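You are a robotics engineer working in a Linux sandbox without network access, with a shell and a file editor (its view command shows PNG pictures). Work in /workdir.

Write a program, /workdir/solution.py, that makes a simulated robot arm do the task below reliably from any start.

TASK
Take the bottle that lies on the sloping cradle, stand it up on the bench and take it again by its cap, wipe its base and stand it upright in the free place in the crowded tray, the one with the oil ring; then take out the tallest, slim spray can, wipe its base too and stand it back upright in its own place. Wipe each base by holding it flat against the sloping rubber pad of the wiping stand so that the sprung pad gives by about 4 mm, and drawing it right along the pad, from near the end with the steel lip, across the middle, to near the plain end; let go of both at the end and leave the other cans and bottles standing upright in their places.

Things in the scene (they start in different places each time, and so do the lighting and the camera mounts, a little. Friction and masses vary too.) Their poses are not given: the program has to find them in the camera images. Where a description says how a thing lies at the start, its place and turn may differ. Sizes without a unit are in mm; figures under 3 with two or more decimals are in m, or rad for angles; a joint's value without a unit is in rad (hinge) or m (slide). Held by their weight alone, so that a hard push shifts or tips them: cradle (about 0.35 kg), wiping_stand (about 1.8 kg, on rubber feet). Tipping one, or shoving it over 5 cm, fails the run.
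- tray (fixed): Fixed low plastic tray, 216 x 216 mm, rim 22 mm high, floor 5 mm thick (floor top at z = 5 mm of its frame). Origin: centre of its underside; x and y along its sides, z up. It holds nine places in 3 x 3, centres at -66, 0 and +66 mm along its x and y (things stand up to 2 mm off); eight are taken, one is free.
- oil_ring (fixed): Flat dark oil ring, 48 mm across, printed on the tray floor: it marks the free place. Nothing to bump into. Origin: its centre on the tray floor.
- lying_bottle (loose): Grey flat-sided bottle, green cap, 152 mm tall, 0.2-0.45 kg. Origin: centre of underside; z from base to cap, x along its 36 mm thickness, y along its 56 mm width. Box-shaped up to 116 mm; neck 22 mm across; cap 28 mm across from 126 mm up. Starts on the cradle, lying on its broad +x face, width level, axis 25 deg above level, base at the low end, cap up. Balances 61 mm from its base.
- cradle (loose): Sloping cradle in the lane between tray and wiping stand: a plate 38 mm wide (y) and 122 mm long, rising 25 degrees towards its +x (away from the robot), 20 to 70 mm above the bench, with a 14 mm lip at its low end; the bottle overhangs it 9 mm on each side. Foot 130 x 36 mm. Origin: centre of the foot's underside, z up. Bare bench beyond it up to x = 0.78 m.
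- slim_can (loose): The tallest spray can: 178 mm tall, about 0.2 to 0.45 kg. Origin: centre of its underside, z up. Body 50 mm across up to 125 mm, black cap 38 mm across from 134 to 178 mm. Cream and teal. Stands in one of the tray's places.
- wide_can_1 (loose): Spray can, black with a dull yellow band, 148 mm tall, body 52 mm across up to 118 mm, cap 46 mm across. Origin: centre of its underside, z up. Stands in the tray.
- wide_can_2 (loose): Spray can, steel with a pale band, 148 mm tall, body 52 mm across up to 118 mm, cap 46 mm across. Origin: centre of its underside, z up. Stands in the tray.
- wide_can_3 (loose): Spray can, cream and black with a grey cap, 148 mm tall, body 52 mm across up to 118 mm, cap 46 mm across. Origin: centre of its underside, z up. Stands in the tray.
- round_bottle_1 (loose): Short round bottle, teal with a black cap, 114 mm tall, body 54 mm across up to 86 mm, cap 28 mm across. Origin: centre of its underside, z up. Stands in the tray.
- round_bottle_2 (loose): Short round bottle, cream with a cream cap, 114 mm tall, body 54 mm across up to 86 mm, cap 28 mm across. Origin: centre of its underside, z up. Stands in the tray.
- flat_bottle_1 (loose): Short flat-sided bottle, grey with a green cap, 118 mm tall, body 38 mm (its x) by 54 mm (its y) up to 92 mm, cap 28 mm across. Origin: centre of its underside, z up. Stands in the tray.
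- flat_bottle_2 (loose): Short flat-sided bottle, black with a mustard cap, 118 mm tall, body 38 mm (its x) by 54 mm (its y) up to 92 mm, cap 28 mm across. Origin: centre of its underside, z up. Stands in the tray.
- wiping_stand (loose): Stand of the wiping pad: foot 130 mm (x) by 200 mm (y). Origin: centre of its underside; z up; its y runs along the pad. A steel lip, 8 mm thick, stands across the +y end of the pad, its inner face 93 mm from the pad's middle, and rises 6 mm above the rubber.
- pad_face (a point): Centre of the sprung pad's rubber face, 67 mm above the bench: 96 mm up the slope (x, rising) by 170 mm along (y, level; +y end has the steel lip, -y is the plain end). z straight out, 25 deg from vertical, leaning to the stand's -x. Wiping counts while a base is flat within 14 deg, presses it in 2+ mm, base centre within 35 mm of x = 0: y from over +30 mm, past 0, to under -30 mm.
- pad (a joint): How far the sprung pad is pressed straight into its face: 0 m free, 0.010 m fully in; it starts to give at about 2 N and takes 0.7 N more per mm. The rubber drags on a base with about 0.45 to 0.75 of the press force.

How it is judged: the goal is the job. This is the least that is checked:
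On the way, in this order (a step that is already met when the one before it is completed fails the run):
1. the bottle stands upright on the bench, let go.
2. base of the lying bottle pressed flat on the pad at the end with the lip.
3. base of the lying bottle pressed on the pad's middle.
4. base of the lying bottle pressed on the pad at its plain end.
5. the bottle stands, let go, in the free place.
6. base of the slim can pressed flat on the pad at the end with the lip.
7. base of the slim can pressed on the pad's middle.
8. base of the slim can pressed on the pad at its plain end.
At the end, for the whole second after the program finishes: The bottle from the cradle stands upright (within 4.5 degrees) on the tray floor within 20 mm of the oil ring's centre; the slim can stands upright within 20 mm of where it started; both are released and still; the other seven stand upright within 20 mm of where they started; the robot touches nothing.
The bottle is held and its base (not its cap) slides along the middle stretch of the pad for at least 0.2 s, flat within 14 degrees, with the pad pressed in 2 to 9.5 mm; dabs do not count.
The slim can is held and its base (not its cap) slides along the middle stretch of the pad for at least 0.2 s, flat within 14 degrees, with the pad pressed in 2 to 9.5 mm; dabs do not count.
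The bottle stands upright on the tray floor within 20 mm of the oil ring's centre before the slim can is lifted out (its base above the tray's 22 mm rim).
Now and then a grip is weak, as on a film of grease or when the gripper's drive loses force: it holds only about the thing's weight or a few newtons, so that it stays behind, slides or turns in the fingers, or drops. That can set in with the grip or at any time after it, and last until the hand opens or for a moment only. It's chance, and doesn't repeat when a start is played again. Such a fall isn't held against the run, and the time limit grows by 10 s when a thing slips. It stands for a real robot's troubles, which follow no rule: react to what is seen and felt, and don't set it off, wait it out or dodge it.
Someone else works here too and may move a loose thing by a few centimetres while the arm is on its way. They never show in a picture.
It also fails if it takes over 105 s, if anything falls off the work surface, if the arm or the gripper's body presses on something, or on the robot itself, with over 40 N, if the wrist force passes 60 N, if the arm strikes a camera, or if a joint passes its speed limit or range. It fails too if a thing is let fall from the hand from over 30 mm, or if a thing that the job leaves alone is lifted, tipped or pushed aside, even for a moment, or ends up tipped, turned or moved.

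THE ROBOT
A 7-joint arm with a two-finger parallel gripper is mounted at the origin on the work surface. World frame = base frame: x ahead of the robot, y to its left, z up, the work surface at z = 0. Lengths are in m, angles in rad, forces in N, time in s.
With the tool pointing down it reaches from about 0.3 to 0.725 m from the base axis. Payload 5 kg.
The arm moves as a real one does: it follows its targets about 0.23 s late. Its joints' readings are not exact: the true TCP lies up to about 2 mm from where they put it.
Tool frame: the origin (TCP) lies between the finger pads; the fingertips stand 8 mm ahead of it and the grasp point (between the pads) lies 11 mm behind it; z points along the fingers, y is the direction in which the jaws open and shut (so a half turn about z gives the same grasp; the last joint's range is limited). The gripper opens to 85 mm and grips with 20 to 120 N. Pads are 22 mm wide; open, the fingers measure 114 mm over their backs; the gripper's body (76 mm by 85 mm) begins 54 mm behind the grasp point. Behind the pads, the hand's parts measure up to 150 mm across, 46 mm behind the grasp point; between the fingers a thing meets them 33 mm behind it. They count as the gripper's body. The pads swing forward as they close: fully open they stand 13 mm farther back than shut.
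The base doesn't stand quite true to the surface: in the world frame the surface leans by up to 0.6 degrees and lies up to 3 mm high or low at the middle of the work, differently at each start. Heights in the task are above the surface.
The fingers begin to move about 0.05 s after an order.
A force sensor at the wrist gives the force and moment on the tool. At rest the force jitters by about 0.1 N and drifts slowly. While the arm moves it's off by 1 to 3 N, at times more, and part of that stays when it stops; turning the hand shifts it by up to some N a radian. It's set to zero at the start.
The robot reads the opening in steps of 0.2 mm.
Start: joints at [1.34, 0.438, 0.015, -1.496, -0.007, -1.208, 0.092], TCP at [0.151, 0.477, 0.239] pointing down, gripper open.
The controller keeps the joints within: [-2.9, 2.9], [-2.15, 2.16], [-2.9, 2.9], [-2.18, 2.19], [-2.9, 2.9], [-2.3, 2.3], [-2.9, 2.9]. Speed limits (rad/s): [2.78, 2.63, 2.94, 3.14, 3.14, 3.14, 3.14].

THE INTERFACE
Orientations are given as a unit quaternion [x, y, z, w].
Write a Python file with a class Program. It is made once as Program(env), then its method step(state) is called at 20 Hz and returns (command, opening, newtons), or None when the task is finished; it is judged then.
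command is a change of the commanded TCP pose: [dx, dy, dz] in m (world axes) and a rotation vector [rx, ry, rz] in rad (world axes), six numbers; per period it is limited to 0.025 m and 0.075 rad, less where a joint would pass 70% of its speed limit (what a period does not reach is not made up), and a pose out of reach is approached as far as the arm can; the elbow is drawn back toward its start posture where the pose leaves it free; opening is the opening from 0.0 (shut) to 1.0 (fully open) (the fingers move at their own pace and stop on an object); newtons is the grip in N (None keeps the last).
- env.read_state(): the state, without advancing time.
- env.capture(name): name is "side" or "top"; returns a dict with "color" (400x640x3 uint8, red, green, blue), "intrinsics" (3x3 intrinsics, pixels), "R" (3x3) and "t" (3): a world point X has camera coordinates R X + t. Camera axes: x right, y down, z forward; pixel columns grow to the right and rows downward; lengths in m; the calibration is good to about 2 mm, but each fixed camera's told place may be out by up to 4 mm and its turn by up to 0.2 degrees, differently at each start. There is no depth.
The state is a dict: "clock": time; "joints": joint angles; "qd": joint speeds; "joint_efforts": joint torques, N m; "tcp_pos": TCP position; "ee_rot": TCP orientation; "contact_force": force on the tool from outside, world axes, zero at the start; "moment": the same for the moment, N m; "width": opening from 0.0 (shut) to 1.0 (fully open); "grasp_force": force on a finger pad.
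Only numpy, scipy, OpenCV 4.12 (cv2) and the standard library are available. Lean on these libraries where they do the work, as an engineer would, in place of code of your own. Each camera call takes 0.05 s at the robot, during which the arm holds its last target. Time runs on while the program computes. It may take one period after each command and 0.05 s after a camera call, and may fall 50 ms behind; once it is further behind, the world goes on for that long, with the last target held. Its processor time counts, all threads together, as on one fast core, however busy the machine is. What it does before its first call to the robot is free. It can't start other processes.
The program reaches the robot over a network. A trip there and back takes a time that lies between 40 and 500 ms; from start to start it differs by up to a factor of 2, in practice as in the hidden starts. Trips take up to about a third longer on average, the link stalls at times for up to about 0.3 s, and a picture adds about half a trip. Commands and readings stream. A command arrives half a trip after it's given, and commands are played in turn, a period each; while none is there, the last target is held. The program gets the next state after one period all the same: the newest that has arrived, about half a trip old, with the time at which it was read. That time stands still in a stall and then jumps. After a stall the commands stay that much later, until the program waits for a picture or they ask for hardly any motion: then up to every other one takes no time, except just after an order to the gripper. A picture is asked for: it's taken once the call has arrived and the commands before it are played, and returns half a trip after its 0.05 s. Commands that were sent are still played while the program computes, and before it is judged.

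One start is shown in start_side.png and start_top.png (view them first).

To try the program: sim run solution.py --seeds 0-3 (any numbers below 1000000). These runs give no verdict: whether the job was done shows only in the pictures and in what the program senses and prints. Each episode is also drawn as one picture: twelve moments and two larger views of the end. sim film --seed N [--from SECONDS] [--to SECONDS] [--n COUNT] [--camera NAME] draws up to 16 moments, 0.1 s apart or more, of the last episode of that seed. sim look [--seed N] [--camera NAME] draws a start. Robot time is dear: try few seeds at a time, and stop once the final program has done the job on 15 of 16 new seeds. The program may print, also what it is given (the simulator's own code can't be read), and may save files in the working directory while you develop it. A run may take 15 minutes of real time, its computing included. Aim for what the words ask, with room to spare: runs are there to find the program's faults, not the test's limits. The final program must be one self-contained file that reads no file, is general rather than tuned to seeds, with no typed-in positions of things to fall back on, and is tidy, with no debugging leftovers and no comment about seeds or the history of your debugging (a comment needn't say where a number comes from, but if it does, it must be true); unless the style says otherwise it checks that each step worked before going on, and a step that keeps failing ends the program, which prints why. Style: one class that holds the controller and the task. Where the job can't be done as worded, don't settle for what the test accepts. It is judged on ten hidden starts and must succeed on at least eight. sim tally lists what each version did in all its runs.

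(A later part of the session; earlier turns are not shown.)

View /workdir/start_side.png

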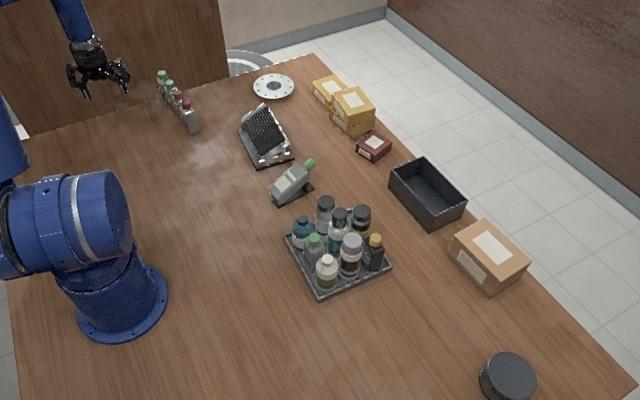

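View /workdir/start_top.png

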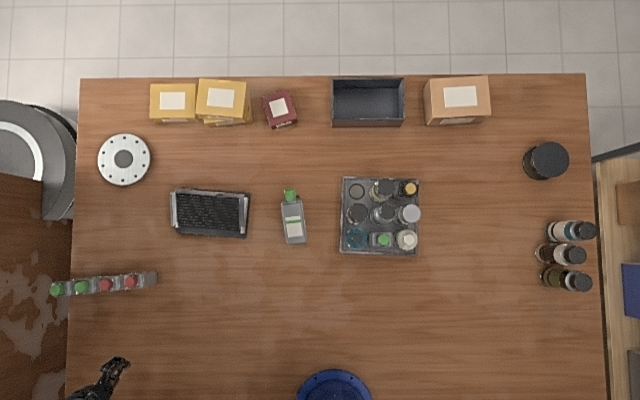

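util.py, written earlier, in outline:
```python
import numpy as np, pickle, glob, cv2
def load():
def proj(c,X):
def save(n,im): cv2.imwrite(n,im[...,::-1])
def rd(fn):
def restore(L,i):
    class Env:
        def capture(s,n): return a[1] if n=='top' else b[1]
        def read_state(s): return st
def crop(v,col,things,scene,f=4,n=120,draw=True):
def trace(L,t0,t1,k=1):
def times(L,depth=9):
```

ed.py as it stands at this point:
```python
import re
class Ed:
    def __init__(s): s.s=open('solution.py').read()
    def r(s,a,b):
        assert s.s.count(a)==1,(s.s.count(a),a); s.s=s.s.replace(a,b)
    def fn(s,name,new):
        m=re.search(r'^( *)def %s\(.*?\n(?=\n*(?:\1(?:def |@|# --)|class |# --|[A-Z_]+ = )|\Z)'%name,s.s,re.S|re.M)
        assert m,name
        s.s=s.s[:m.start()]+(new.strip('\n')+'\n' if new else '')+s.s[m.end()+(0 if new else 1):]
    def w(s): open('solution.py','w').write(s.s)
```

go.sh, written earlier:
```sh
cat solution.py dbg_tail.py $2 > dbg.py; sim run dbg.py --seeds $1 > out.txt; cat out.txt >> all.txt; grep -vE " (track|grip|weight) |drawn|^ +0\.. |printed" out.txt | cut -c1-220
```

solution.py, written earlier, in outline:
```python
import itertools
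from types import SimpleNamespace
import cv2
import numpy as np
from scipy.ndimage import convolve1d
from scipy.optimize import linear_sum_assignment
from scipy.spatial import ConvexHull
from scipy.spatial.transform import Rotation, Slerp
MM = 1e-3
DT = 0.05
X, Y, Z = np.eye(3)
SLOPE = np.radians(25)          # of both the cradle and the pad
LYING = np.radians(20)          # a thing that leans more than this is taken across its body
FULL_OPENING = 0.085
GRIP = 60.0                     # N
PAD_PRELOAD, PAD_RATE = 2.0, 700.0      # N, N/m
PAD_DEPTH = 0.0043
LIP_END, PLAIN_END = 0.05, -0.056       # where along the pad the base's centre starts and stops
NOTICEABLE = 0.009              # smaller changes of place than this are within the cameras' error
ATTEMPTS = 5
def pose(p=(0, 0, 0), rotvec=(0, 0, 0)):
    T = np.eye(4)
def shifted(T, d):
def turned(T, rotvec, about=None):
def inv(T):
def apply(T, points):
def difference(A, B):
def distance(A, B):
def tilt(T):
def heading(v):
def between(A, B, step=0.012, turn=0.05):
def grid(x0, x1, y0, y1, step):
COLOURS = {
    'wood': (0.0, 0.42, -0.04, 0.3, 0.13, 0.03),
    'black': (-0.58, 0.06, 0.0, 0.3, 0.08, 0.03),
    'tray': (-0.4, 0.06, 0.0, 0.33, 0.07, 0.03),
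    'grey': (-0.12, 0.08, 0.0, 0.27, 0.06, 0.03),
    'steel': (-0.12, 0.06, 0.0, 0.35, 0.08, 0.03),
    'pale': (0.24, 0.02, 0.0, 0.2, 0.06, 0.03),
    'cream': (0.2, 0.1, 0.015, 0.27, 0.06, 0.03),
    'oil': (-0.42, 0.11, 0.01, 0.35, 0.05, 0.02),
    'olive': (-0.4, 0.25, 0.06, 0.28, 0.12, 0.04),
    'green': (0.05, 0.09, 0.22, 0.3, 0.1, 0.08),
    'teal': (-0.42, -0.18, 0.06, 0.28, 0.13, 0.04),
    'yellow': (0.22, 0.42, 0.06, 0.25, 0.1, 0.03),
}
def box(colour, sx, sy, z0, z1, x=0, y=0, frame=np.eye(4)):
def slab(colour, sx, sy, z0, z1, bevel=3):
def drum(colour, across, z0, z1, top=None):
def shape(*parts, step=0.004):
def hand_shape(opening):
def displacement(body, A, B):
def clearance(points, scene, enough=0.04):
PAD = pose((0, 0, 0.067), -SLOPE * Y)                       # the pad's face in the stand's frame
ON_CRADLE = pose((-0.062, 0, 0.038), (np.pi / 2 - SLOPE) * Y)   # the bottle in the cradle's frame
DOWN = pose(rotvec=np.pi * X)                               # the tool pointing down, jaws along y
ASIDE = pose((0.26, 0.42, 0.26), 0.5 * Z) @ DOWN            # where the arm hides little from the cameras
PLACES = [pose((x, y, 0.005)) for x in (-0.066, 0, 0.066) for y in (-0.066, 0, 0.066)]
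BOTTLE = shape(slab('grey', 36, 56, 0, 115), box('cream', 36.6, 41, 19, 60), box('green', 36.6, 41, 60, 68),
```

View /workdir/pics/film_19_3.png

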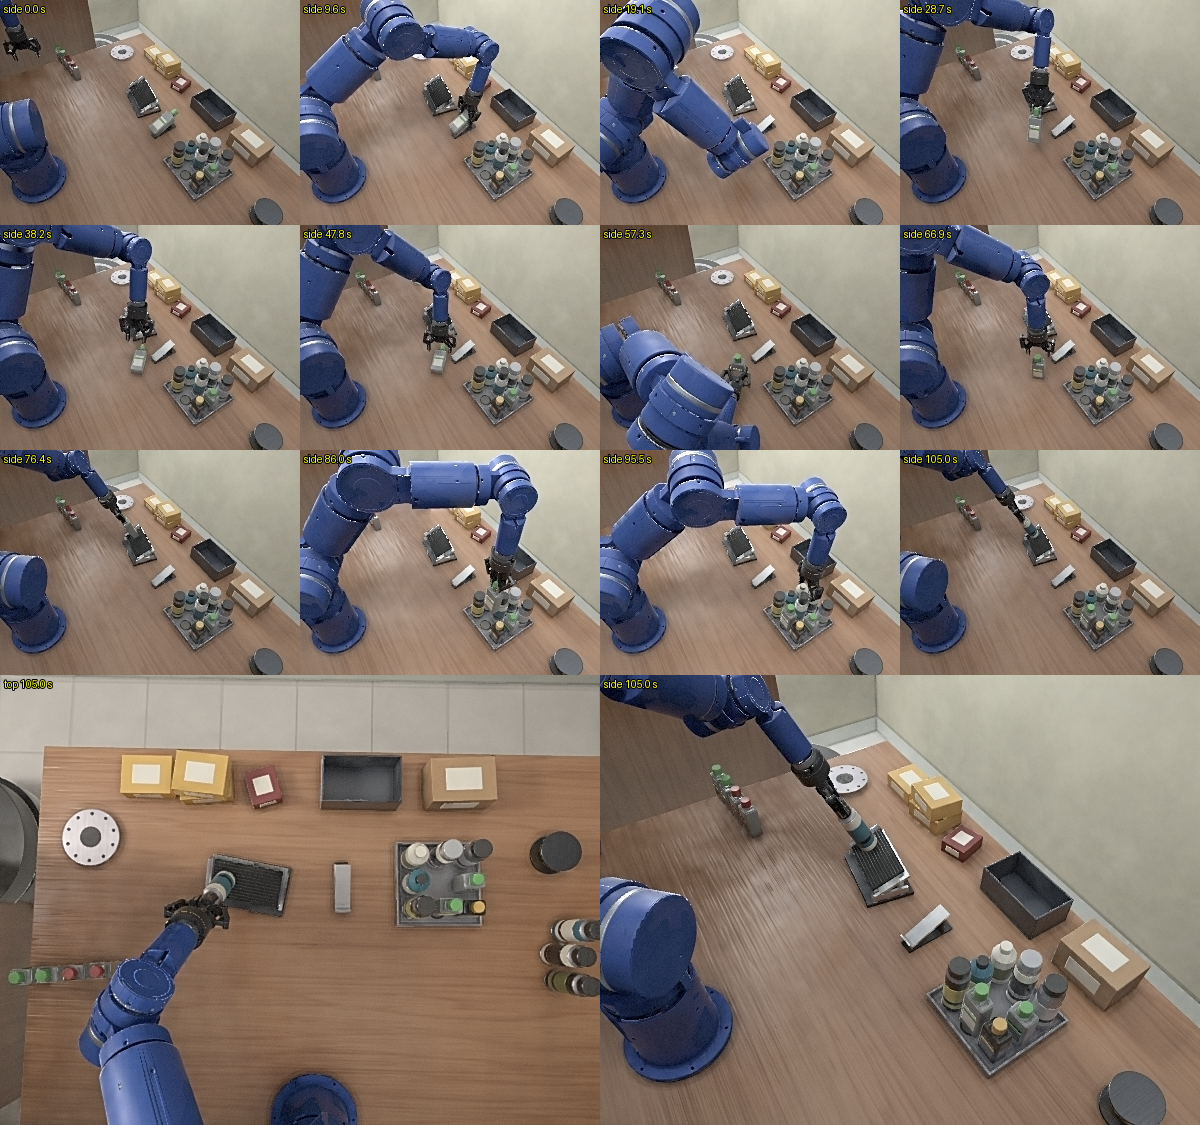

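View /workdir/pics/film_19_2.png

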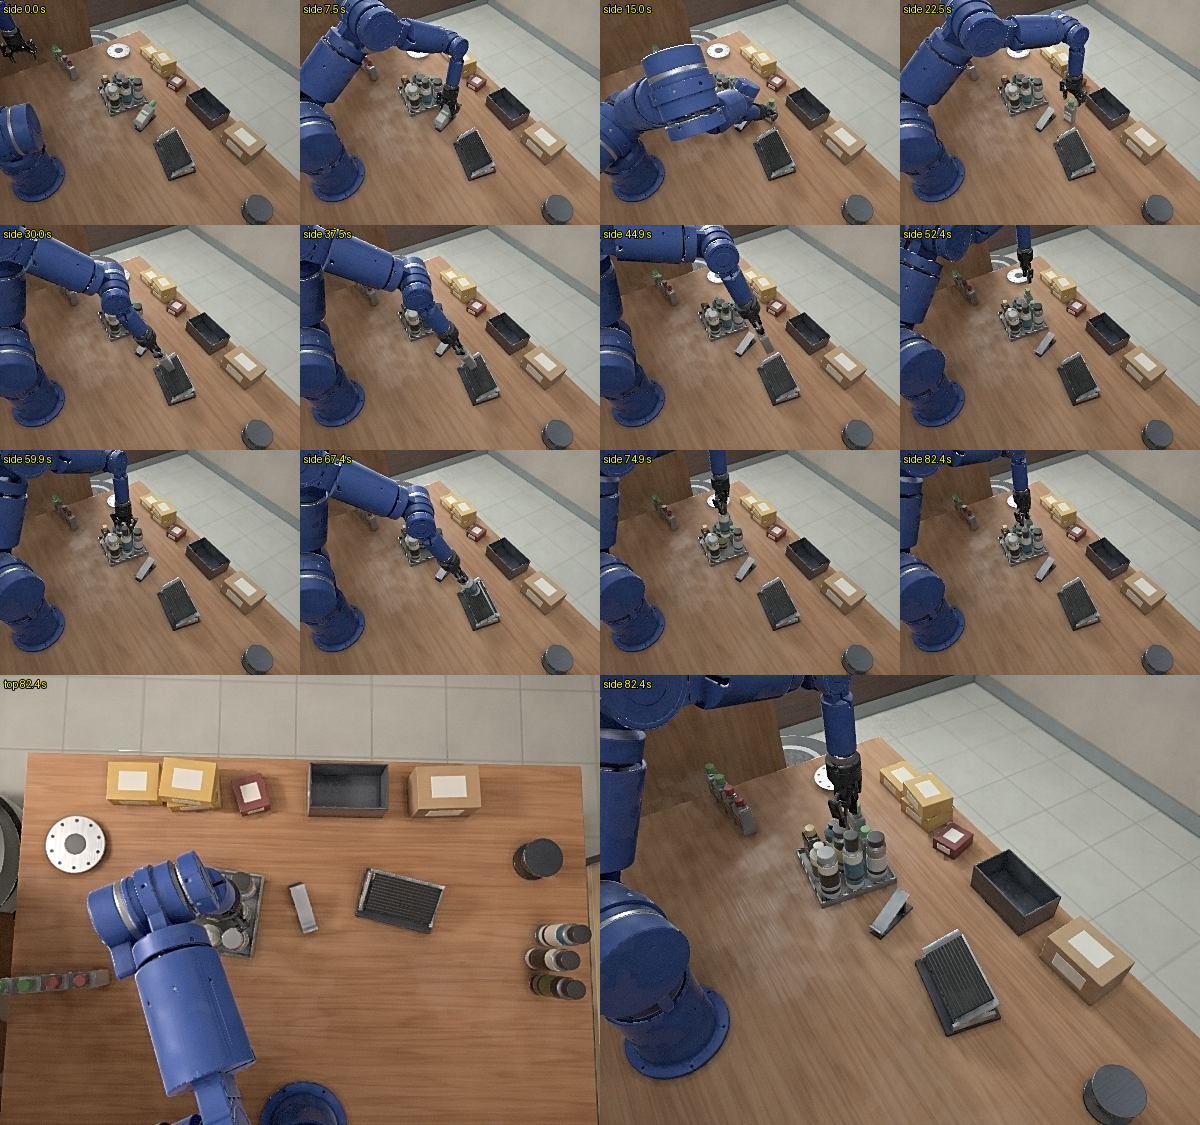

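```bash
cd /workdir && export OPENBLAS_NUM_THREADS=1 && cat t4.py && cat > w.py <<'E'
from util import *
import glob
for f in sorted(glob.glob('logs/r21*.pkl')):
    L=rd(f);l=L['log']
    for n,a in L['note']:
        if a[0]=='weight' and a[1]>1:
            w0=l[n][0]['width']*85;k=n;ws=[]
            while k<len(l) and 'set_fingers' not in l[k][3]: ws.append(l[k][0]['width']*85-w0);k+=1
            j=n
            while 'set_fingers' not in l[j][3]: j-=1
            print(f,'%.1f'%l[n][0]['clock'],'%.1f first %.1f  range %.1f %.1f'%(w0,l[j+1][0]['width']*85-w0,min(ws),max(ws)), 'gmin %.0f'%min(x[0]['grasp_force'] for x in l[n:k]))
E
python3 w.py
```

```text
from util import *
import time,solution
from solution import *
cv2.setNumThreads(1)
for d in load():
    class Env:
        def capture(s,n): return d[n]
        def read_state(s): return d['state']
    p=Program(Env()); p.state=d['state'];p.rest=p.state['joints'];p.target=p.tool
    o=[];p.note=lambda *a:o.append(np.round(a[1:],2))
    t=time.process_time();p.survey();t1=time.process_time()
    g,w=p.plan_body_grasp(p.bottle);t2=time.process_time()
    q=follow(p.rest,p.dense(p.target,p.route(g@pose(-.065*Z))+[g],True),p.rest)[-1]
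    p.state=dict(p.state,joints=q);p.target=shifted(g,.015*Z);p.held=p.bottle;p.grip_width=w;p.bottle.grip=inv(g)@p.bottle.pose
    t3=time.process_time();s=p.plan_spot(p.bottle);t4=time.process_time()
    print(np.round([t1-t,t2-t1,t4-t3],2),*o,p.cradle[:2,3].round(3),round(np.degrees(tilt(DOWN@g))),q.round(1),s[:2,3].round(2),round(np.degrees(heading(s[:3,1])-heading(p.bottle.pose[:3,1]))),[round(np.hypot(*i.home[:2,3]),3) for i in (p.bottle,p.can)])
logs/r21190380.pkl 8.8 55.0 first 0.0  range 0.0 0.0 gmin 64
logs/r21190380.pkl 24.8 26.0 first 0.2  range 0.0 0.0 gmin 59
logs/r21190380.pkl 45.0 26.2 first 0.0  range 0.0 0.0 gmin 59
logs/r21190380.pkl 71.8 36.5 first 0.0  range 0.0 0.0 gmin 60
logs/r21190410.pkl 8.6 55.0 first 0.0  range 0.0 0.0 gmin 64
logs/r21190410.pkl 23.7 26.2 first 0.0  range 0.0 0.0 gmin 59
logs/r21190415.pkl 9.0 55.0 first 0.0  range 0.0 0.0 gmin 64
logs/r21190415.pkl 24.4 26.2 first 0.0  range 0.0 0.0 gmin 59
logs/r21190415.pkl 53.1 36.5 first 0.0  range 0.0 0.0 gmin 60
logs/r21190436.pkl 8.8 55.1 first 0.0  range 0.0 0.0 gmin 64
logs/r21190436.pkl 32.9 26.2 first 0.2  range 0.0 0.0 gmin 59
logs/r21190436.pkl 59.1 36.5 first 0.0  range 0.0 0.0 gmin 60
logs/r21816568.pkl 8.5 55.0 first 0.0  range 0.0 0.0 gmin 64
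logs/r21816568.pkl 26.0 26.2 first 0.0  range 0.0 0.0 gmin 59
logs/r21816568.pkl 54.7 36.4 first 0.2  range 0.0 0.0 gmin 60
logs/r21816704.pkl 8.8 55.0 first 0.0  range 0.0 0.0 gmin 64
logs/r21816704.pkl 25.2 26.0 first 0.2  range 0.0 0.0 gmin 59
logs/r21816704.pkl 52.6 36.5 first 0.0  range 0.0 0.0 gmin 60
logs/r21816740.pkl 15.1 55.0 first 0.2  range 0.0 0.0 gmin 64
logs/r21816740.pkl 31.1 26.2 first 0.0  range 0.0 0.0 gmin 59
logs/r21816740.pkl 83.8 26.2 first 0.0  range 0.0 0.0 gmin 59
logs/r21816753.pkl 8.2 55.0 first 0.0  range 0.0 0.0 gmin 64
logs/r21816753.pkl 24.4 26.0 first 0.0  range -1.2 0.8 gmin 24
logs/r21816753.pkl 39.4 26.0 first 0.0  range 0.0 0.0 gmin 59
logs/r21816753.pkl 75.8 36.4 first 0.2  range 0.0 0.0 gmin 60
```

```bash
cd /workdir && export OPENBLAS_NUM_THREADS=1 && cat > e1.py <<'E'
from ed import Ed
e=Ed()
e.r("WRIST_NEAR, WRIST_FAR = 0.385, 0.742 ","WRIST_NEAR, WRIST_FAR = 0.375, 0.742 ")
e.r("if WRIST_NEAR - 0.01 < wrist_distance(T) < WRIST_FAR + 0.01:","if WRIST_NEAR < wrist_distance(T) < WRIST_FAR + 0.01:")
e.r("if not WRIST_NEAR + 0.01 < wrist_distance(T) < WRIST_FAR:","if not WRIST_NEAR + 0.02 < wrist_distance(T) < WRIST_FAR:")
e.fn('on_pad','''
    def on_pad(self, item, y, above):
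        """The tool pose that holds the base flat over the pad, leaned a little if the arm is cramped."""
        x = min(self.pad_edge - item.sides[-1] / 2, 0)
        ends = [self.stand @ PAD @ pose((x, end, 0)) @ inv(item.grip) for end in (LIP_END, PLAIN_END)]
        tight = min(ends, key=wrist_distance)
        lean = difference(tight, within_reach(tight, item.grip[2, 3]))[3:]
        return turned(self.stand @ PAD @ pose((x, y, above)), lean) @ inv(item.grip)
''')
e.r("""        self.grip_width = 0.0
""","""        self.grip_width = 0.0
        self.pad_edge = 0.021           # how far up the pad a base may reach; higher up it meets something hard
""")
e.r("""            if not 0 < pressed < 0.01:
                return False
""","""            if pressed > 0.01:
                self.pad_edge = 0.014
            if not 0 < pressed < 0.01:
                return False
""")
e.r("if self.held and self.state['grasp_force'] < GRIP / 2:","if self.held and (self.state['grasp_force'] < GRIP / 2 or abs(self.width - self.grip_width) > 0.0007):")
e.r("self.held, self.doubt, self.weak = item, 0.0, False","self.held, self.grip_width, self.doubt, self.weak = item, self.width, 0.0, False")
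e.w()
E
python3 e1.py; cat > t10.py <<'E'
from util import *
from solution import *
cv2.setNumThreads(1)
for i,d in enumerate(load()):
    class Env:
        def capture(s,n): return d[n]
        def read_state(s): return d['state']
    p=Program(Env()); p.state=d['state'];p.rest=p.state['joints'];p.target=p.tool
    p.survey();o=[]
    for it in (p.bottle,p.can):
        g,_=p.plan_cap_grasp(it) if it is p.can else (None,0)
        it.grip=inv(pose((it.height-it.depth)*Z)@DOWN)
        T=p.on_pad(it,PLAIN_END,0)@it.grip
        o.append(np.degrees(tilt(inv(p.stand@PAD)@T)))
        S=it.home@inv(it.grip);o.append(wrist_distance(S))
    print(i,p.stand[:2,3].round(2),np.round(o,3))
E
python3 t10.py
```

```text
0 [0.55 0.3 ] [0.    0.626 0.    0.545]
1 [ 0.55 -0.28] [0.    0.513 0.    0.603]
2 [0.58 0.27] [0.    0.521 0.    0.665]
3 [ 0.55 -0.23] [0.    0.692 0.    0.581]
4 [ 0.5  -0.28] [0.    0.608 0.    0.555]
5 [0.59 0.16] [0.    0.633 0.    0.693]
6 [ 0.56 -0.3 ] [0.    0.671 0.    0.577]
7 [0.56 0.16] [0.    0.649 0.    0.571]
8 [ 0.59 -0.28] [0.    0.635 0.    0.582]
9 [0.56 0.26] [0.    0.635 0.    0.586]
10 [ 0.5  -0.16] [0.997 0.594 0.995 0.63 ]
11 [ 0.49 -0.32] [0.    0.51  0.    0.538]
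12 [0.55 0.27] [0.    0.553 0.    0.638]
13 [0.58 0.25] [0.    0.547 0.    0.668]
14 [0.64 0.27] [0.    0.636 0.    0.654]
15 [ 0.51 -0.12] [1.889 0.697 2.232 0.666]
16 [0.55 0.23] [0.    0.594 0.    0.549]
17 [0.52 0.3 ] [0.    0.598 0.    0.596]
18 [ 0.53 -0.15] [0.    0.616 0.    0.645]
19 [0.62 0.25] [0.    0.734 0.    0.675]
20 [0.62 0.2 ] [0.    0.735 0.    0.71 ]
21 [ 0.56 -0.33] [0.    0.653 0.    0.615]
22 [ 0.53 -0.15] [0.    0.69  0.    0.636]
23 [0.5  0.15] [2.406 0.698 2.578 0.604]
24 [0.59 0.32] [0.    0.659 0.    0.634]
25 [ 0.52 -0.31] [0.    0.596 0.    0.578]
26 [ 0.64 -0.25] [0.    0.669 0.    0.687]
27 [0.55 0.29] [0.    0.694 0.    0.62 ]
28 [ 0.53 -0.16] [0.    0.698 0.    0.684]
29 [ 0.51 -0.24] [0.    0.58  0.    0.672]
30 [ 0.54 -0.29] [0.    0.638 0.    0.504]
31 [0.54 0.21] [0.    0.641 0.    0.615]
32 [0.57 0.31] [0.    0.633 0.    0.647]
33 [0.49 0.32] [0.    0.606 0.    0.478]
34 [ 0.55 -0.28] [0.    0.586 0.    0.637]
35 [0.61 0.24] [0.    0.664 0.    0.583]
36 [ 0.58 -0.13] [0.    0.613 0.    0.584]
37 [0.54 0.33] [0.   0.56 0.   0.59]
38 [ 0.56 -0.29] [0.    0.609 0.    0.654]
39 [0.55 0.27] [0.    0.674 0.    0.618]
```

```bash
cd /workdir && export OPENBLAS_NUM_THREADS=1 && python3 -c "
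from util import *
L=rd('21816568');times(L)"
```

```text
stand_up/travel/move                                         3.59 2.50
stand_up/travel/settle                                       0.61 0.60
stand_up/take/move                                           1.41 1.00
stand_up/take/settle                                         1.10 1.10
stand_up/take/mean_force                                     0.20 0.20
stand_up/take/set_fingers                                    0.54 0.55
stand_up/take/move                                           0.46 0.45
stand_up/take/settle                                         0.35 0.35
stand_up/take/mean_force                                     0.20 0.20
stand_up/put_on_bench/travel/move                            2.26 2.15
stand_up/put_on_bench/travel/settle                          0.95 0.95
stand_up/put_on_bench/set_down/move                          1.42 0.45
stand_up/put_on_bench/set_down/settle                        0.45 0.45
stand_up/put_on_bench/set_down/mean_force                    0.19 0.20
stand_up/put_on_bench/set_down/feel                          3.26 3.25
stand_up/put_on_bench/set_down                               0.04 0.05
stand_up/put_on_bench/set_down/set_fingers                   0.30 0.30
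stand_up/put_on_bench/set_down/move                          0.66 0.65
stand_up/put_on_bench/set_down/settle                        0.65 0.65
take_by_cap/travel/move                                      2.43 1.70
take_by_cap/travel/settle                                    0.65 0.65
take_by_cap/take/move                                        1.28 0.90
take_by_cap/take/settle                                      1.20 1.20
take_by_cap/take/mean_force                                  0.20 0.20
take_by_cap/take/set_fingers                                 0.60 0.60
take_by_cap/take/move                                        0.45 0.45
take_by_cap/take/settle                                      0.40 0.40
take_by_cap/take/mean_force                                  0.20 0.20
wipe/travel/move                                             1.90 1.90
wipe/travel/settle                                           0.75 0.75
wipe/stroke/move                                             1.49 0.60
wipe/stroke/settle                                           0.40 0.40
wipe/stroke/mean_force                                       0.20 0.20
wipe/stroke/feel                                             0.99 1.00
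wipe/stroke/settle                                           0.41 0.40
wipe/stroke/mean_force                                       0.20 0.20
wipe/stroke/move                                             0.30 0.30
wipe/stroke                                                  3.44 3.45
wipe/move                                                    0.51 0.50
wipe/settle                                                  0.35 0.35
put_in_tray/travel/move                                      2.63 1.70
put_in_tray/travel/settle                                    0.64 0.65
put_in_tray/set_down/move                                    2.19 1.85
put_in_tray/set_down/settle                                  1.26 1.25
put_in_tray/set_down/mean_force                              0.20 0.20
put_in_tray/set_down/feel                                    3.75 3.75
put_in_tray/set_down                                         0.04 0.05
put_in_tray/set_down/set_fingers                             0.26 0.25
put_in_tray/set_down/move                                    0.64 0.65
put_in_tray/set_down/settle                                  0.51 0.50
take_by_cap/travel/move                                      1.03 0.55
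take_by_cap/travel/settle                                    0.66 0.65
take_by_cap/take/move                                        1.33 1.00
take_by_cap/take/settle                                      0.54 0.55
take_by_cap/take/mean_force                                  0.21 0.20
take_by_cap/take/set_fingers                                 0.59 0.60
take_by_cap/take/move                                        0.46 0.45
take_by_cap/take/settle                                      0.55 0.55
take_by_cap/take/mean_force                                  0.20 0.20
wipe/travel/move                                             2.10 2.10
wipe/travel/settle                                           0.65 0.65
wipe/stroke/move                                             1.58 0.60
wipe/stroke/settle                                           0.40 0.40
wipe/stroke/mean_force                                       0.20 0.20
wipe/stroke/feel                                             0.85 0.85
wipe/stroke/settle                                           0.40 0.40
wipe/stroke/mean_force                                       0.19 0.20
wipe/stroke/move                                             0.30 0.30
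wipe/stroke                                                  3.46 3.45
wipe/move                                                    0.50 0.50
wipe/settle                                                  0.35 0.35
put_in_tray/travel/move                                      2.52 1.45
put_in_tray/travel/settle                                    0.59 0.60
put_in_tray/set_down/move                                    2.08 1.65
put_in_tray/set_down/settle                                  0.69 0.70
put_in_tray/set_down/mean_force                              0.21 0.20
put_in_tray/set_down/feel                                    1.89 1.90
put_in_tray/set_down                                         0.06 0.05
put_in_tray/set_down/set_fingers                             0.34 0.35
put_in_tray/set_down/move                                    0.66 0.65
put_in_tray/set_down/settle                                  0.45 0.45
```

```bash
cd /workdir && export OPENBLAS_NUM_THREADS=1 && cat > e2.py <<'E'
from ed import Ed
e=Ed()
e.r("def settle(self, tolerance=0.0015):","def settle(self, tolerance=0.002):")
e.r("yield from self.settle(0.002)\n        free","yield from self.settle()\n        free")
e.r("min((T - other[0])[:3, 3] @ T[:3, 2], 0.012))","min((T - other[0])[:3, 3] @ T[:3, 2] - 0.002, 0.012))")
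e.w()
E
python3 e2.py
cat > inj1.py <<'E'

_Q=Program
class Program(_Q):
    "drops each item once, in mid stroke"
    def step(s,st):
        if not hasattr(s,'inj'): s.inj=0;s.done=set();s.cnt=0
        if s.inj:
            s.inj-=1
            return np.zeros(6),(0.9 if s.inj>12 else 0),60
        c=super().step(st)
        g=s.commands;names=[]
        while g is not None and hasattr(g,'gi_code'): names.append(g.gi_code.co_name); g=g.gi_yieldfrom
        if s.held and s.held.name not in s.done and s.held.name in WHO and names[-2:]==['stroke','command']:
            s.cnt+=1
            if s.cnt==30: s.cnt=0;s.done.add(s.held.name);s.inj=30;print('INJECT',st['clock'])
        return c
E
(cat inj1.py; echo "WHO=('bottle',)") > ia.py; (cat inj1.py; echo "WHO=('slim can',)") > ib.py
sh go.sh 10-10 ia.py; sh go.sh 19-19 ib.py
```

```text
seed 10: ran (50.05 s, 3.27 s of it while the program computed)
  peaks (forces smoothed over 0.04 s; joint_speed as a share of its limit): {'wrist_N': 13.19, 'joint_speed': 0.5}
    LOG logs/r22322372.pkl
    14.8 touch [0.3 0.3 3.0 mm 0.0 -0.1 -0.0 d]
    17.0 seen 0.29 -0.0419 [-1.7 1.4 -0.0 mm -0.0 -0.0 -0.0 d]
    29.9 press 0.0042
    30.2 pad height 0.0003
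    INJECT 31.6
    33.1 s, bottle: it slipped out of the fingers
    40.5 find [0.33 0.82] p[ 0.448 -0.166  0.033] z[-0.97 -0.17 -0.16] [0.33 0.82] [0.0 0.1 -0.6 mm -0.4 0.3 0.0 d]
    40.5 s, bottle: there is no way to take it where it lies
    43.2 seen 0.33 0.82 [-0.0 -0.0 -0.0 mm 0.0 0.0 0.0 d]
    43.2 s, bottle: there is no way to take it where it lies
    46.0 seen 0.32 0.82 [0.0 0.0 0.0 mm -0.0 0.0 0.0 d]
    46.0 s, bottle: there is no way to take it where it lies
    48.6 seen 0.33 0.82 [-0.0 -0.0 0.0 mm 0.0 0.0 0.0 d]
    48.6 s, bottle: there is no way to take it where it lies
    Stopped: the bottle failed 5 times
1 run
seed 19: ran (84.41 s, 3.09 s of it while the program computed)
  peaks (forces smoothed over 0.04 s; joint_speed as a share of its limit): {'wrist_N': 42.18, 'joint_speed': 0.52}
    LOG logs/r22420746.pkl
    14.6 touch [0.3 0.7 5.1 mm 0.0 -0.1 -0.0 d]
    16.9 seen 0.4 0.18 [-1.9 4.2 0.0 mm -0.0 -0.0 0.0 d]
    28.2 press 0.0046
    28.5 pad height 0.0007
    32.0 stroke 0.003 0.0036 0.0049
    41.6 touch [0.1 0.3 -0.1 mm -0.0 -0.0 -0.0 d]
    43.5 seen 0.39 0.11 [0.2 -0.2 -0.0 mm 0.0 -0.0 -0.0 d]
    56.8 press 0.0048
    57.1 pad height 0.0009
    INJECT 58.5083
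    60.1 s, slim can: it slipped out of the fingers
    66.3 find [0.53 0.76] p[0.553 0.26  0.038] z[-0.99 -0.01 -0.13] [0.53 0.76] [-0.2 -0.3 0.4 mm -0.6 -0.1 -0.1 d]
    79.1 touch [0.1 0.3 3.8 mm -0.0 -0.0 0.0 d]
    81.0 seen 0.55 0.17 [1.1 1.4 0.1 mm -0.0 0.0 -0.0 d]
    81.0 s, slim can: the arm cannot make the move
    81.9 s, slim can: the arm cannot make the move
    82.4 s, slim can: the arm cannot make the move
    82.9 s, slim can: the arm cannot make the move
    Stopped: the slim can failed 5 times
1 run
```

```bash
cd /workdir && ls -t pics/film* | head -2; sim tally | tail -3;  export OPENBLAS_NUM_THREADS=1; python3 -c "
from util import *
L=rd('22420746');trace(L,60,84,5)" | cut -c1-200
```

```text
pics/film_57_19.png
pics/film_56_10.png
version 9, dbg.py: 1 runs, on seeds 10; peak wrist force 13 N, highest fall 14 mm, largest shift of a thing to be left alone 0 mm
version 10, dbg.py: 1 runs, on seeds 19; peak wrist force 42 N, highest fall 19 mm, largest shift of a thing to be left alone 554 mm
The program as it stands hasn't run.
60.16 [550.7 251.2 198.9] [ 0.1 -0.1 -0.8] F [ 0.5 -0.7  0.3] M [-1.2 29.9  0.5] w13.6 g0 qd0.02 recover/pause
60.42 [550.8 251.3 198.6] [-0.1 -0.2 -0.5] F [ 0.3 -0.6  0.3] M [-1.0 29.9  1.5] w0.0 g0 qd0.02 recover/pause
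60.66 [550.9 251.4 198.6] [-0.0 -0.0  0.0] F [ 0.7 -1.0  0.3] M [-1.4 30.4  0.8] w0.0 g0 qd0.01 recover/set_fingers
60.91 [550.9 251.4 198.8] [-0.1 -0.1 -0.1] F [ 0.4 -0.8  0.3] M [-0.9 30.2  0.4] w10.8 g0 qd0.02 recover/set_fingers
61.16 [550.9 251.6 199.2] [-0.1 -0.3 -0.5] F [ 0.6 -0.8  0.4] M [-0.7 29.7  1.2] w47.5 g0 qd0.01 recover/move
61.25 [550.9 251.6 199.1] [-6.3 -0.5 28.1] F [ 0.6 -1.0  0.3] M [-1.1 29.5 -0.1] w48.6 g0 qd0.01 recover/move
61.66 [550.9 251.6 199.3] [-6.5 -0.5 70.5] F [ 0.6 -1.0  0.3] M [-0.6 29.6  1.1] w48.6 g0 qd0.01 recover/move
61.91 [546.9 250.3 212.1] [-2.5  0.8 60.1] F [ 0.7 -1.0 -0.8] M [-0.4 32.9  1.8] w48.6 g0 qd0.38 recover/settle
62.16 [547.7 250.5 257.8] [-3.3  0.6 14.4] F [ 0.4 -1.7  0.6] M [-1.0 27.5  1.2] w48.6 g0 qd0.30 recover/settle
62.41 [544.7 252.1 269.5] [-0.3 -0.9  2.7] F [ 0.6 -1.1  0.3] M [-0.7 29.8  1.2] w48.6 g0 qd0.07 recover/find/travel/move
62.66 [544.7 251.0 271.6] [-19.1  11.4  -0.2] F [ 0.5 -1.0  0.1] M [-0.4 28.5  0.6] w48.6 g0 qd0.01 recover/find/travel/move
62.91 [543.4 251.6 272.4] [-87.4  52.0  -4.0] F [ 1.0 -1.1  0.2] M [-1.0 28.6 -0.4] w48.6 g0 qd0.06 recover/find/travel/move
63.15 [520.0 266.1 273.5] [-139.2   82.2   -8.3] F [ 0.8 -0.9  0.4] M [-3.3 22.2  0.2] w48.6 g0 qd0.38 recover/find/travel/move
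63.41 [452.3 309.2 270.7] [-146.4   83.6   -8.7] F [ 1.0 -1.4 -0.6] M [-2.4 19.5  2.1] w48.6 g0 qd0.51 recover/find/travel/move
63.66 [376.6 351.4 265.0] [-114.9   67.6   -5.0] F [ 0.0 -0.9 -0.0] M [-1.2 11.5  1.8] w48.6 g0 qd0.50 recover/find/travel/move
63.91 [305.7 395.4 267.5] [-45.7  24.6  -7.5] F [ 1.6 -1.5 -0.2] M [0.9 9.3 1.1] w48.6 g0 qd0.38 recover/find/travel/settle
64.17 [267.8 416.7 263.2] [-7.8  3.3 -3.2] F [ 0.2 -0.2 -0.3] M [2.0 3.9 1.4] w48.6 g0 qd0.09 recover/find/travel/settle
64.41 [261.3 419.5 260.8] [-1.3  0.5 -0.8] F [ 0.6 -0.2 -0.1] M [-0.8  1.0 -0.1] w48.6 g0 qd0.03 recover/find/travel/settle
64.66 [258.1 422.1 260.5] [ 1.9 -2.1 -0.5] F [ 0.3 -0.3 -0.3] M [1.5 1.1 1.2] w48.6 g0 qd0.02 stand_up/travel/move
66.70 [260.1 420.3 260.5] [ 14.3 -12.4 -14.1] F [ 0.9 -0.3  0.0] M [-0.3  0.3  1.6] w53.3 g0 qd0.00 stand_up/travel/move
66.94 [261.7 419.4 260.4] [ 63.6 -54.2 -61.7] F [-0.0 -0.9  1.0] M [-1.0  3.7  0.9] w79.9 g0 qd0.20 stand_up/travel/move
67.19 [286.1 401.5 233.3] [ 93.7 -82.1 -85.6] F [-0.6  0.3  0.1] M [1.9 7.2 0.9] w79.9 g0 qd0.92 stand_up/travel/move
67.44 [337.3 360.7 190.9] [ 94.9 -85.3 -92.4] F [-0.2 -0.9  1.5] M [-3.0 12.1  0.9] w79.9 g0 qd1.24 stand_up/travel/move
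67.69 [391.7 316.0 139.3] [ 60.5 -57.3 -59.5] F [1.1 1.2 0.4] M [-1.7 21.7  0.2] w79.9 g0 qd1.37 stand_up/travel/move
67.94 [435.7 272.7  94.6] [ 16.6 -14.2 -15.0] F [ 1.0 -1.6 -0.4] M [-3.9 28.8 -0.2] w79.9 g0 qd0.77 stand_up/travel/settle
68.18 [450.0 260.3  81.2] [ 2.4 -1.8 -1.6] F [ 0.8 -1.3  0.2] M [-1.5 31.2  0.8] w79.9 g0 qd0.17 stand_up/travel/settle
68.45 [452.1 260.0  81.5] [ 0.3 -1.5 -1.9] F [ 0.6 -0.7  0.4] M [-1.1 31.4  1.4] w79.9 g0 qd0.11 stand_up/take/move
69.06 [452.5 259.1  80.2] [  6.2  -0.5 -12.5] F [ 0.6 -1.2  0.2] M [-0.4 31.4  1.5] w79.9 g0 qd0.02 stand_up/take/move
69.32 [453.0 259.6  78.8] [ 16.2  -0.8 -31.1] F [ 0.5 -1.0  0.5] M [-0.7 31.4  1.6] w79.9 g0 qd0.08 stand_up/take/move
69.57 [462.5 256.8  65.9] [ 17.1   2.1 -37.9] F [ 0.8 -0.8  0.2] M [-2.0 30.7  0.7] w79.9 g0 qd0.20 stand_up/take/move
69.82 [471.4 258.5  44.2] [ 11.3   0.5 -22.1] F [ 0.1 -1.2  1.0] M [-0.6 32.3  0.8] w79.9 g0 qd0.19 stand_up/take/settle
70.07 [480.1 258.4  27.2] [ 2.6  0.6 -5.1] F [-0.0 -0.9  0.4] M [-1.2 33.0  1.9] w79.9 g0 qd0.11 stand_up/take/settle
70.32 [482.6 259.2  23.8] [ 0.2 -0.3 -1.6] F [ 0.7 -0.9  0.5] M [-1.5 31.5  1.3] w79.9 g0 qd0.09 stand_up/take/mean_force
70.57 [483.4 260.4  23.5] [-0.6 -1.4 -1.3] F [ 0.6 -0.9  0.5] M [-2.0 32.7  1.6] w79.9 g0 qd0.08 stand_up/take/set_fingers
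70.82 [484.1 260.9  23.4] [-1.3 -2.0 -1.2] F [ 0.4 -1.0  0.5] M [-0.5 32.7  1.4] w65.2 g0 qd0.08 stand_up/take/set_fingers
71.07 [483.8 260.8  23.2] [-1.1 -1.8 -1.1] F [ 0.5 -1.2 10.4] M [ -6.0 -52.7  -1.4] w48.3 g61 qd0.07 stand_up/take/move
71.32 [483.7 260.9  23.2] [-1.0 -2.0  9.3] F [ 1.6 -3.8 12.3] M [-49.2 -80.0 -19.3] w48.3 g61 qd0.06 stand_up/take/move
71.57 [483.5 261.0  23.1] [-0.7 -2.1 11.1] F [ 4.3  0.2 17.7] M [  23.6 -172.6    5.8] w48.3 g61 qd0.06 stand_up/take/settle
71.69 [481.5 259.6  23.1] [ 1.2 -0.6 11.1] F [-0.0 -1.6 -2.0] M [-4.6 51.6 -1.4] w48.3 g62 qd0.15 stand_up/take/settle
72.08 [482.6 258.2  33.4] [0.2 0.7 0.7] F [ 0.4 -1.0 -1.7] M [-1.3 46.2  1.3] w48.3 g62 qd0.02 stand_up/take/mean_force
72.58 [483.1 259.0  34.8] [-0.3 -0.0 -0.3] F [ 0.5 -1.0 -1.9] M [-1.7 47.1  1.5] w48.3 g62 qd0.03 stand_up/put_on_bench/travel/move
72.83 [482.9 259.3  34.8] [-3.0 -0.4 26.1] F [ 0.5 -1.1 -2.0] M [-1.5 47.2  1.7] w48.3 g62 qd0.03 stand_up/put_on_bench/travel/move
73.08 [481.4 258.0  38.6] [-20.6   1.1  40.0] F [ 0.5 -1.1 -2.7] M [-2.0 46.9  0.6] w48.3 g62 qd0.28 stand_up/put_on_bench/travel/move
73.33 [474.5 255.3  65.9] [-37.6   3.9  17.4] F [ 1.4 -1.3 -1.0] M [-3.9 35.3 -0.6] w48.3 g62 qd1.14 stand_up/put_on_bench/travel/move
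73.58 [455.8 259.3  78.2] [-43.0   0.0  10.0] F [ 0.5 -0.7 -2.1] M [ 2.4 18.8  1.0] w48.3 g62 qd1.47 stand_up/put_on_bench/travel/move
73.83 [435.6 259.3  89.9] [-46.9   0.2   3.1] F [ 1.1 -1.1 -1.5] M [  2.1 -11.8   0.4] w48.3 g62 qd1.43 stand_up/put_on_bench/travel/move
74.08 [411.8 259.6  94.2] [-47.2   0.0   3.6] F [ 1.5 -1.4 -2.8] M [  1.0 -37.5  -0.3] w48.3 g62 qd1.31 stand_up/put_on_bench/travel/move
74.33 [387.0 260.3  98.8] [-45.3  -0.6   3.6] F [ 0.6 -1.3 -2.0] M [  1.7 -62.4   0.3] w48.3 g62 qd1.19 stand_up/put_on_bench/travel/move
74.58 [362.2 261.3 103.3] [-28.4  -1.5   0.7] F [ 0.7 -1.3 -3.0] M [  1.6 -83.7  -0.1] w48.3 g62 qd1.04 stand_up/put_on_bench/travel/move
74.83 [342.1 261.6 104.6] [-8.4 -1.8 -0.6] F [ 0.5 -1.6 -3.7] M [  2.3 -96.5  -0.6] w48.3 g62 qd0.50 stand_up/put_on_bench/travel/settle
75.08 [335.6 260.6 106.4] [-1.9 -0.9 -2.4] F [ 0.3 -0.7 -3.7] M [  1.6 -98.4  -0.3] w48.3 g62 qd0.13 stand_up/put_on_bench/travel/settle
75.33 [334.5 261.2 106.2] [-0.8 -1.4 -2.2] F [ 0.3 -1.1 -3.4] M [   0.7 -100.9   -0.3] w48.3 g62 qd0.07 stand_up/put_on_bench/set_down/move
76.03 [333.8 259.7 104.9] [ -0.1   0.1 -18.5] F [ 0.1 -1.0 -3.2] M [   1.3 -100.4    0.1] w48.3 g62 qd0.00 stand_up/put_on_bench/set_down/move
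76.28 [333.5 258.8 103.1] [  0.2   1.0 -24.1] F [ 0.5 -0.7 -2.7] M [  2.5 -97.1  -1.4] w48.3 g62 qd0.08 stand_up/put_on_bench/set_down/settle
76.53 [331.8 259.2  84.6] [ 1.9  0.6 -5.6] F [ 0.3 -0.9 -3.5] M [   2.2 -104.6   -1.1] w48.3 g62 qd0.10 stand_up/put_on_bench/set_down/settle
76.78 [333.1 259.7  80.0] [ 0.5  0.0 -1.0] F [ 0.3 -1.2 -3.2] M [   1.7 -100.9    0.1] w48.3 g62 qd0.04 stand_up/put_on_bench/set_down/mean_force
77.03 [334.1 260.2  79.3] [-0.4 -0.4 -0.9] F [ 0.2 -0.9 -3.3] M [   1.0 -100.3   -0.3] w48.3 g62 qd0.05 stand_up/put_on_bench/set_down/feel
77.28 [334.8 260.5  78.8] [-1.2 -0.8 -1.6] F [ 0.2 -1.0 -3.1] M [   1.1 -100.9   -0.8] w48.3 g62 qd0.03 stand_up/put_on_bench/set_down/feel
77.53 [334.0 260.2  78.4] [-0.3 -0.4 -2.3] F [ 0.3 -0.8 -3.1] M [   1.6 -100.2   -0.5] w48.3 g62 qd0.03 stand_up/put_on_bench/set_down/feel
77.78 [334.1 260.2  77.8] [-0.5 -0.4 -2.4] F [ 0.1 -1.0 -2.9] M [   1.8 -100.3   -0.1] w48.3 g62 qd0.02 stand_up/put_on_bench/set_down/feel
78.03 [334.4 260.2  77.4] [-0.8 -0.5 -2.6] F [-0.1 -0.9 -3.3] M [   1.4 -100.6   -0.3] w48.3 g62 qd0.02 stand_up/put_on_bench/set_down/feel
78.28 [334.3 260.2  76.4] [-0.6 -0.4 -2.4] F [ 0.3 -1.1 -3.2] M [  1.9 -99.3  -0.7] w48.3 g62 qd0.02 stand_up/put_on_bench/set_down/feel
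78.53 [333.8 260.1  75.2] [-0.1 -0.3 -2.3] F [ 0.2 -1.0 -3.4] M [   2.0 -100.5   -1.5] w48.3 g62 qd0.02 stand_up/put_on_bench/set_down/feel
78.79 [333.8 260.1  74.4] [-0.2 -0.3 -2.5] F [ 0.4 -0.9 -2.9] M [   1.7 -100.2   -0.7] w48.3 g62 qd0.01 stand_up/put_on_bench/set_down/feel
79.03 [333.7 260.1  73.2] [-0.1 -0.3 -2.5] F [ 0.3 -0.9 -3.2] M [   1.3 -100.1   -0.4] w48.3 g62 qd0.01 stand_up/put_on_bench/set_down/feel
79.28 [333.5 260.1  72.7] [ 0.2 -0.4  1.2] F [-2.3 -2.4 11.1] M [-36.2 146.2  22.1] w48.3 g62 qd0.01 stand_up/put_on_bench/set_down/set_fingers
79.53 [333.6 259.9  72.1] [ 0.1 -0.2  1.7] F [ 0.3 -1.0 -1.0] M [  0.8 -63.6  -0.7] w70.7 g0 qd0.02 stand_up/put_on_bench/set_down/set_fingers
79.78 [332.8 259.6  72.3] [12.6  0.3 13.4] F [ 0.3 -1.0 -1.0] M [  0.8 -63.7  -0.3] w78.3 g0 qd0.01 stand_up/put_on_bench/set_down/move
80.03 [333.2 260.8  72.7] [14.6 -0.9 58.9] F [-0.1 -0.1 -2.1] M [  2.5 -69.0  -4.4] w78.3 g0 qd0.11 stand_up/put_on_bench/set_down/move
80.28 [344.6 260.5  95.0] [ 3.1 -0.6 44.1] F [-0.7 -1.8 -1.4] M [ -0.4 -67.2   1.2] w78.3 g0 qd0.23 stand_up/put_on_bench/set_down/settle
80.53 [350.4 260.4 132.9] [-2.7 -0.5  6.2] F [ 0.4 -0.7 -1.0] M [  0.3 -58.3   0.2] w78.3 g0 qd0.14 stand_up/put_on_bench/set_down/settle
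81.22 [347.6 260.2 139.0] [ 0.1 -0.3  0.1] F [ 0.4 -0.8 -1.3] M [  0.9 -63.2  -0.1] w78.3 g0 qd0.00 recover/pause
81.47 [347.7 260.2 139.2] [ 0.1 -0.3 -0.2] F [ 0.3 -1.0 -1.1] M [  1.3 -63.4   0.0] w78.0 g0 qd0.01 recover/pause
81.72 [347.9 260.4 139.9] [-0.0 -0.1 -0.2] F [ 0.3 -0.8 -1.3] M [  1.6 -63.9  -0.4] w78.0 g0 qd0.00 recover/set_fingers
81.98 [347.7 260.6 140.0] [ 0.2 -0.3 -0.3] F [ 0.2 -1.1 -1.2] M [  1.0 -63.6   0.4] w85.0 g0 qd0.01 recover/pause
82.22 [347.7 260.8 140.5] [ 0.1 -0.5 -0.9] F [ 0.1 -1.2 -1.3] M [  0.4 -63.6  -0.9] w85.0 g0 qd0.01 recover/pause
82.48 [347.8 260.9 141.0] [ 0.1 -0.0 -0.1] F [ 0.3 -0.7 -1.2] M [  0.7 -62.8  -1.4] w85.0 g0 qd0.00 recover/pause
82.72 [347.8 260.8 140.9] [0.1 0.1 0.0] F [ 0.4 -0.9 -1.4] M [  1.0 -62.9  -0.4] w85.0 g0 qd0.01 recover/pause
```

View /workdir/pics/film_57_19.png

View /workdir/pics/film_56_10.png

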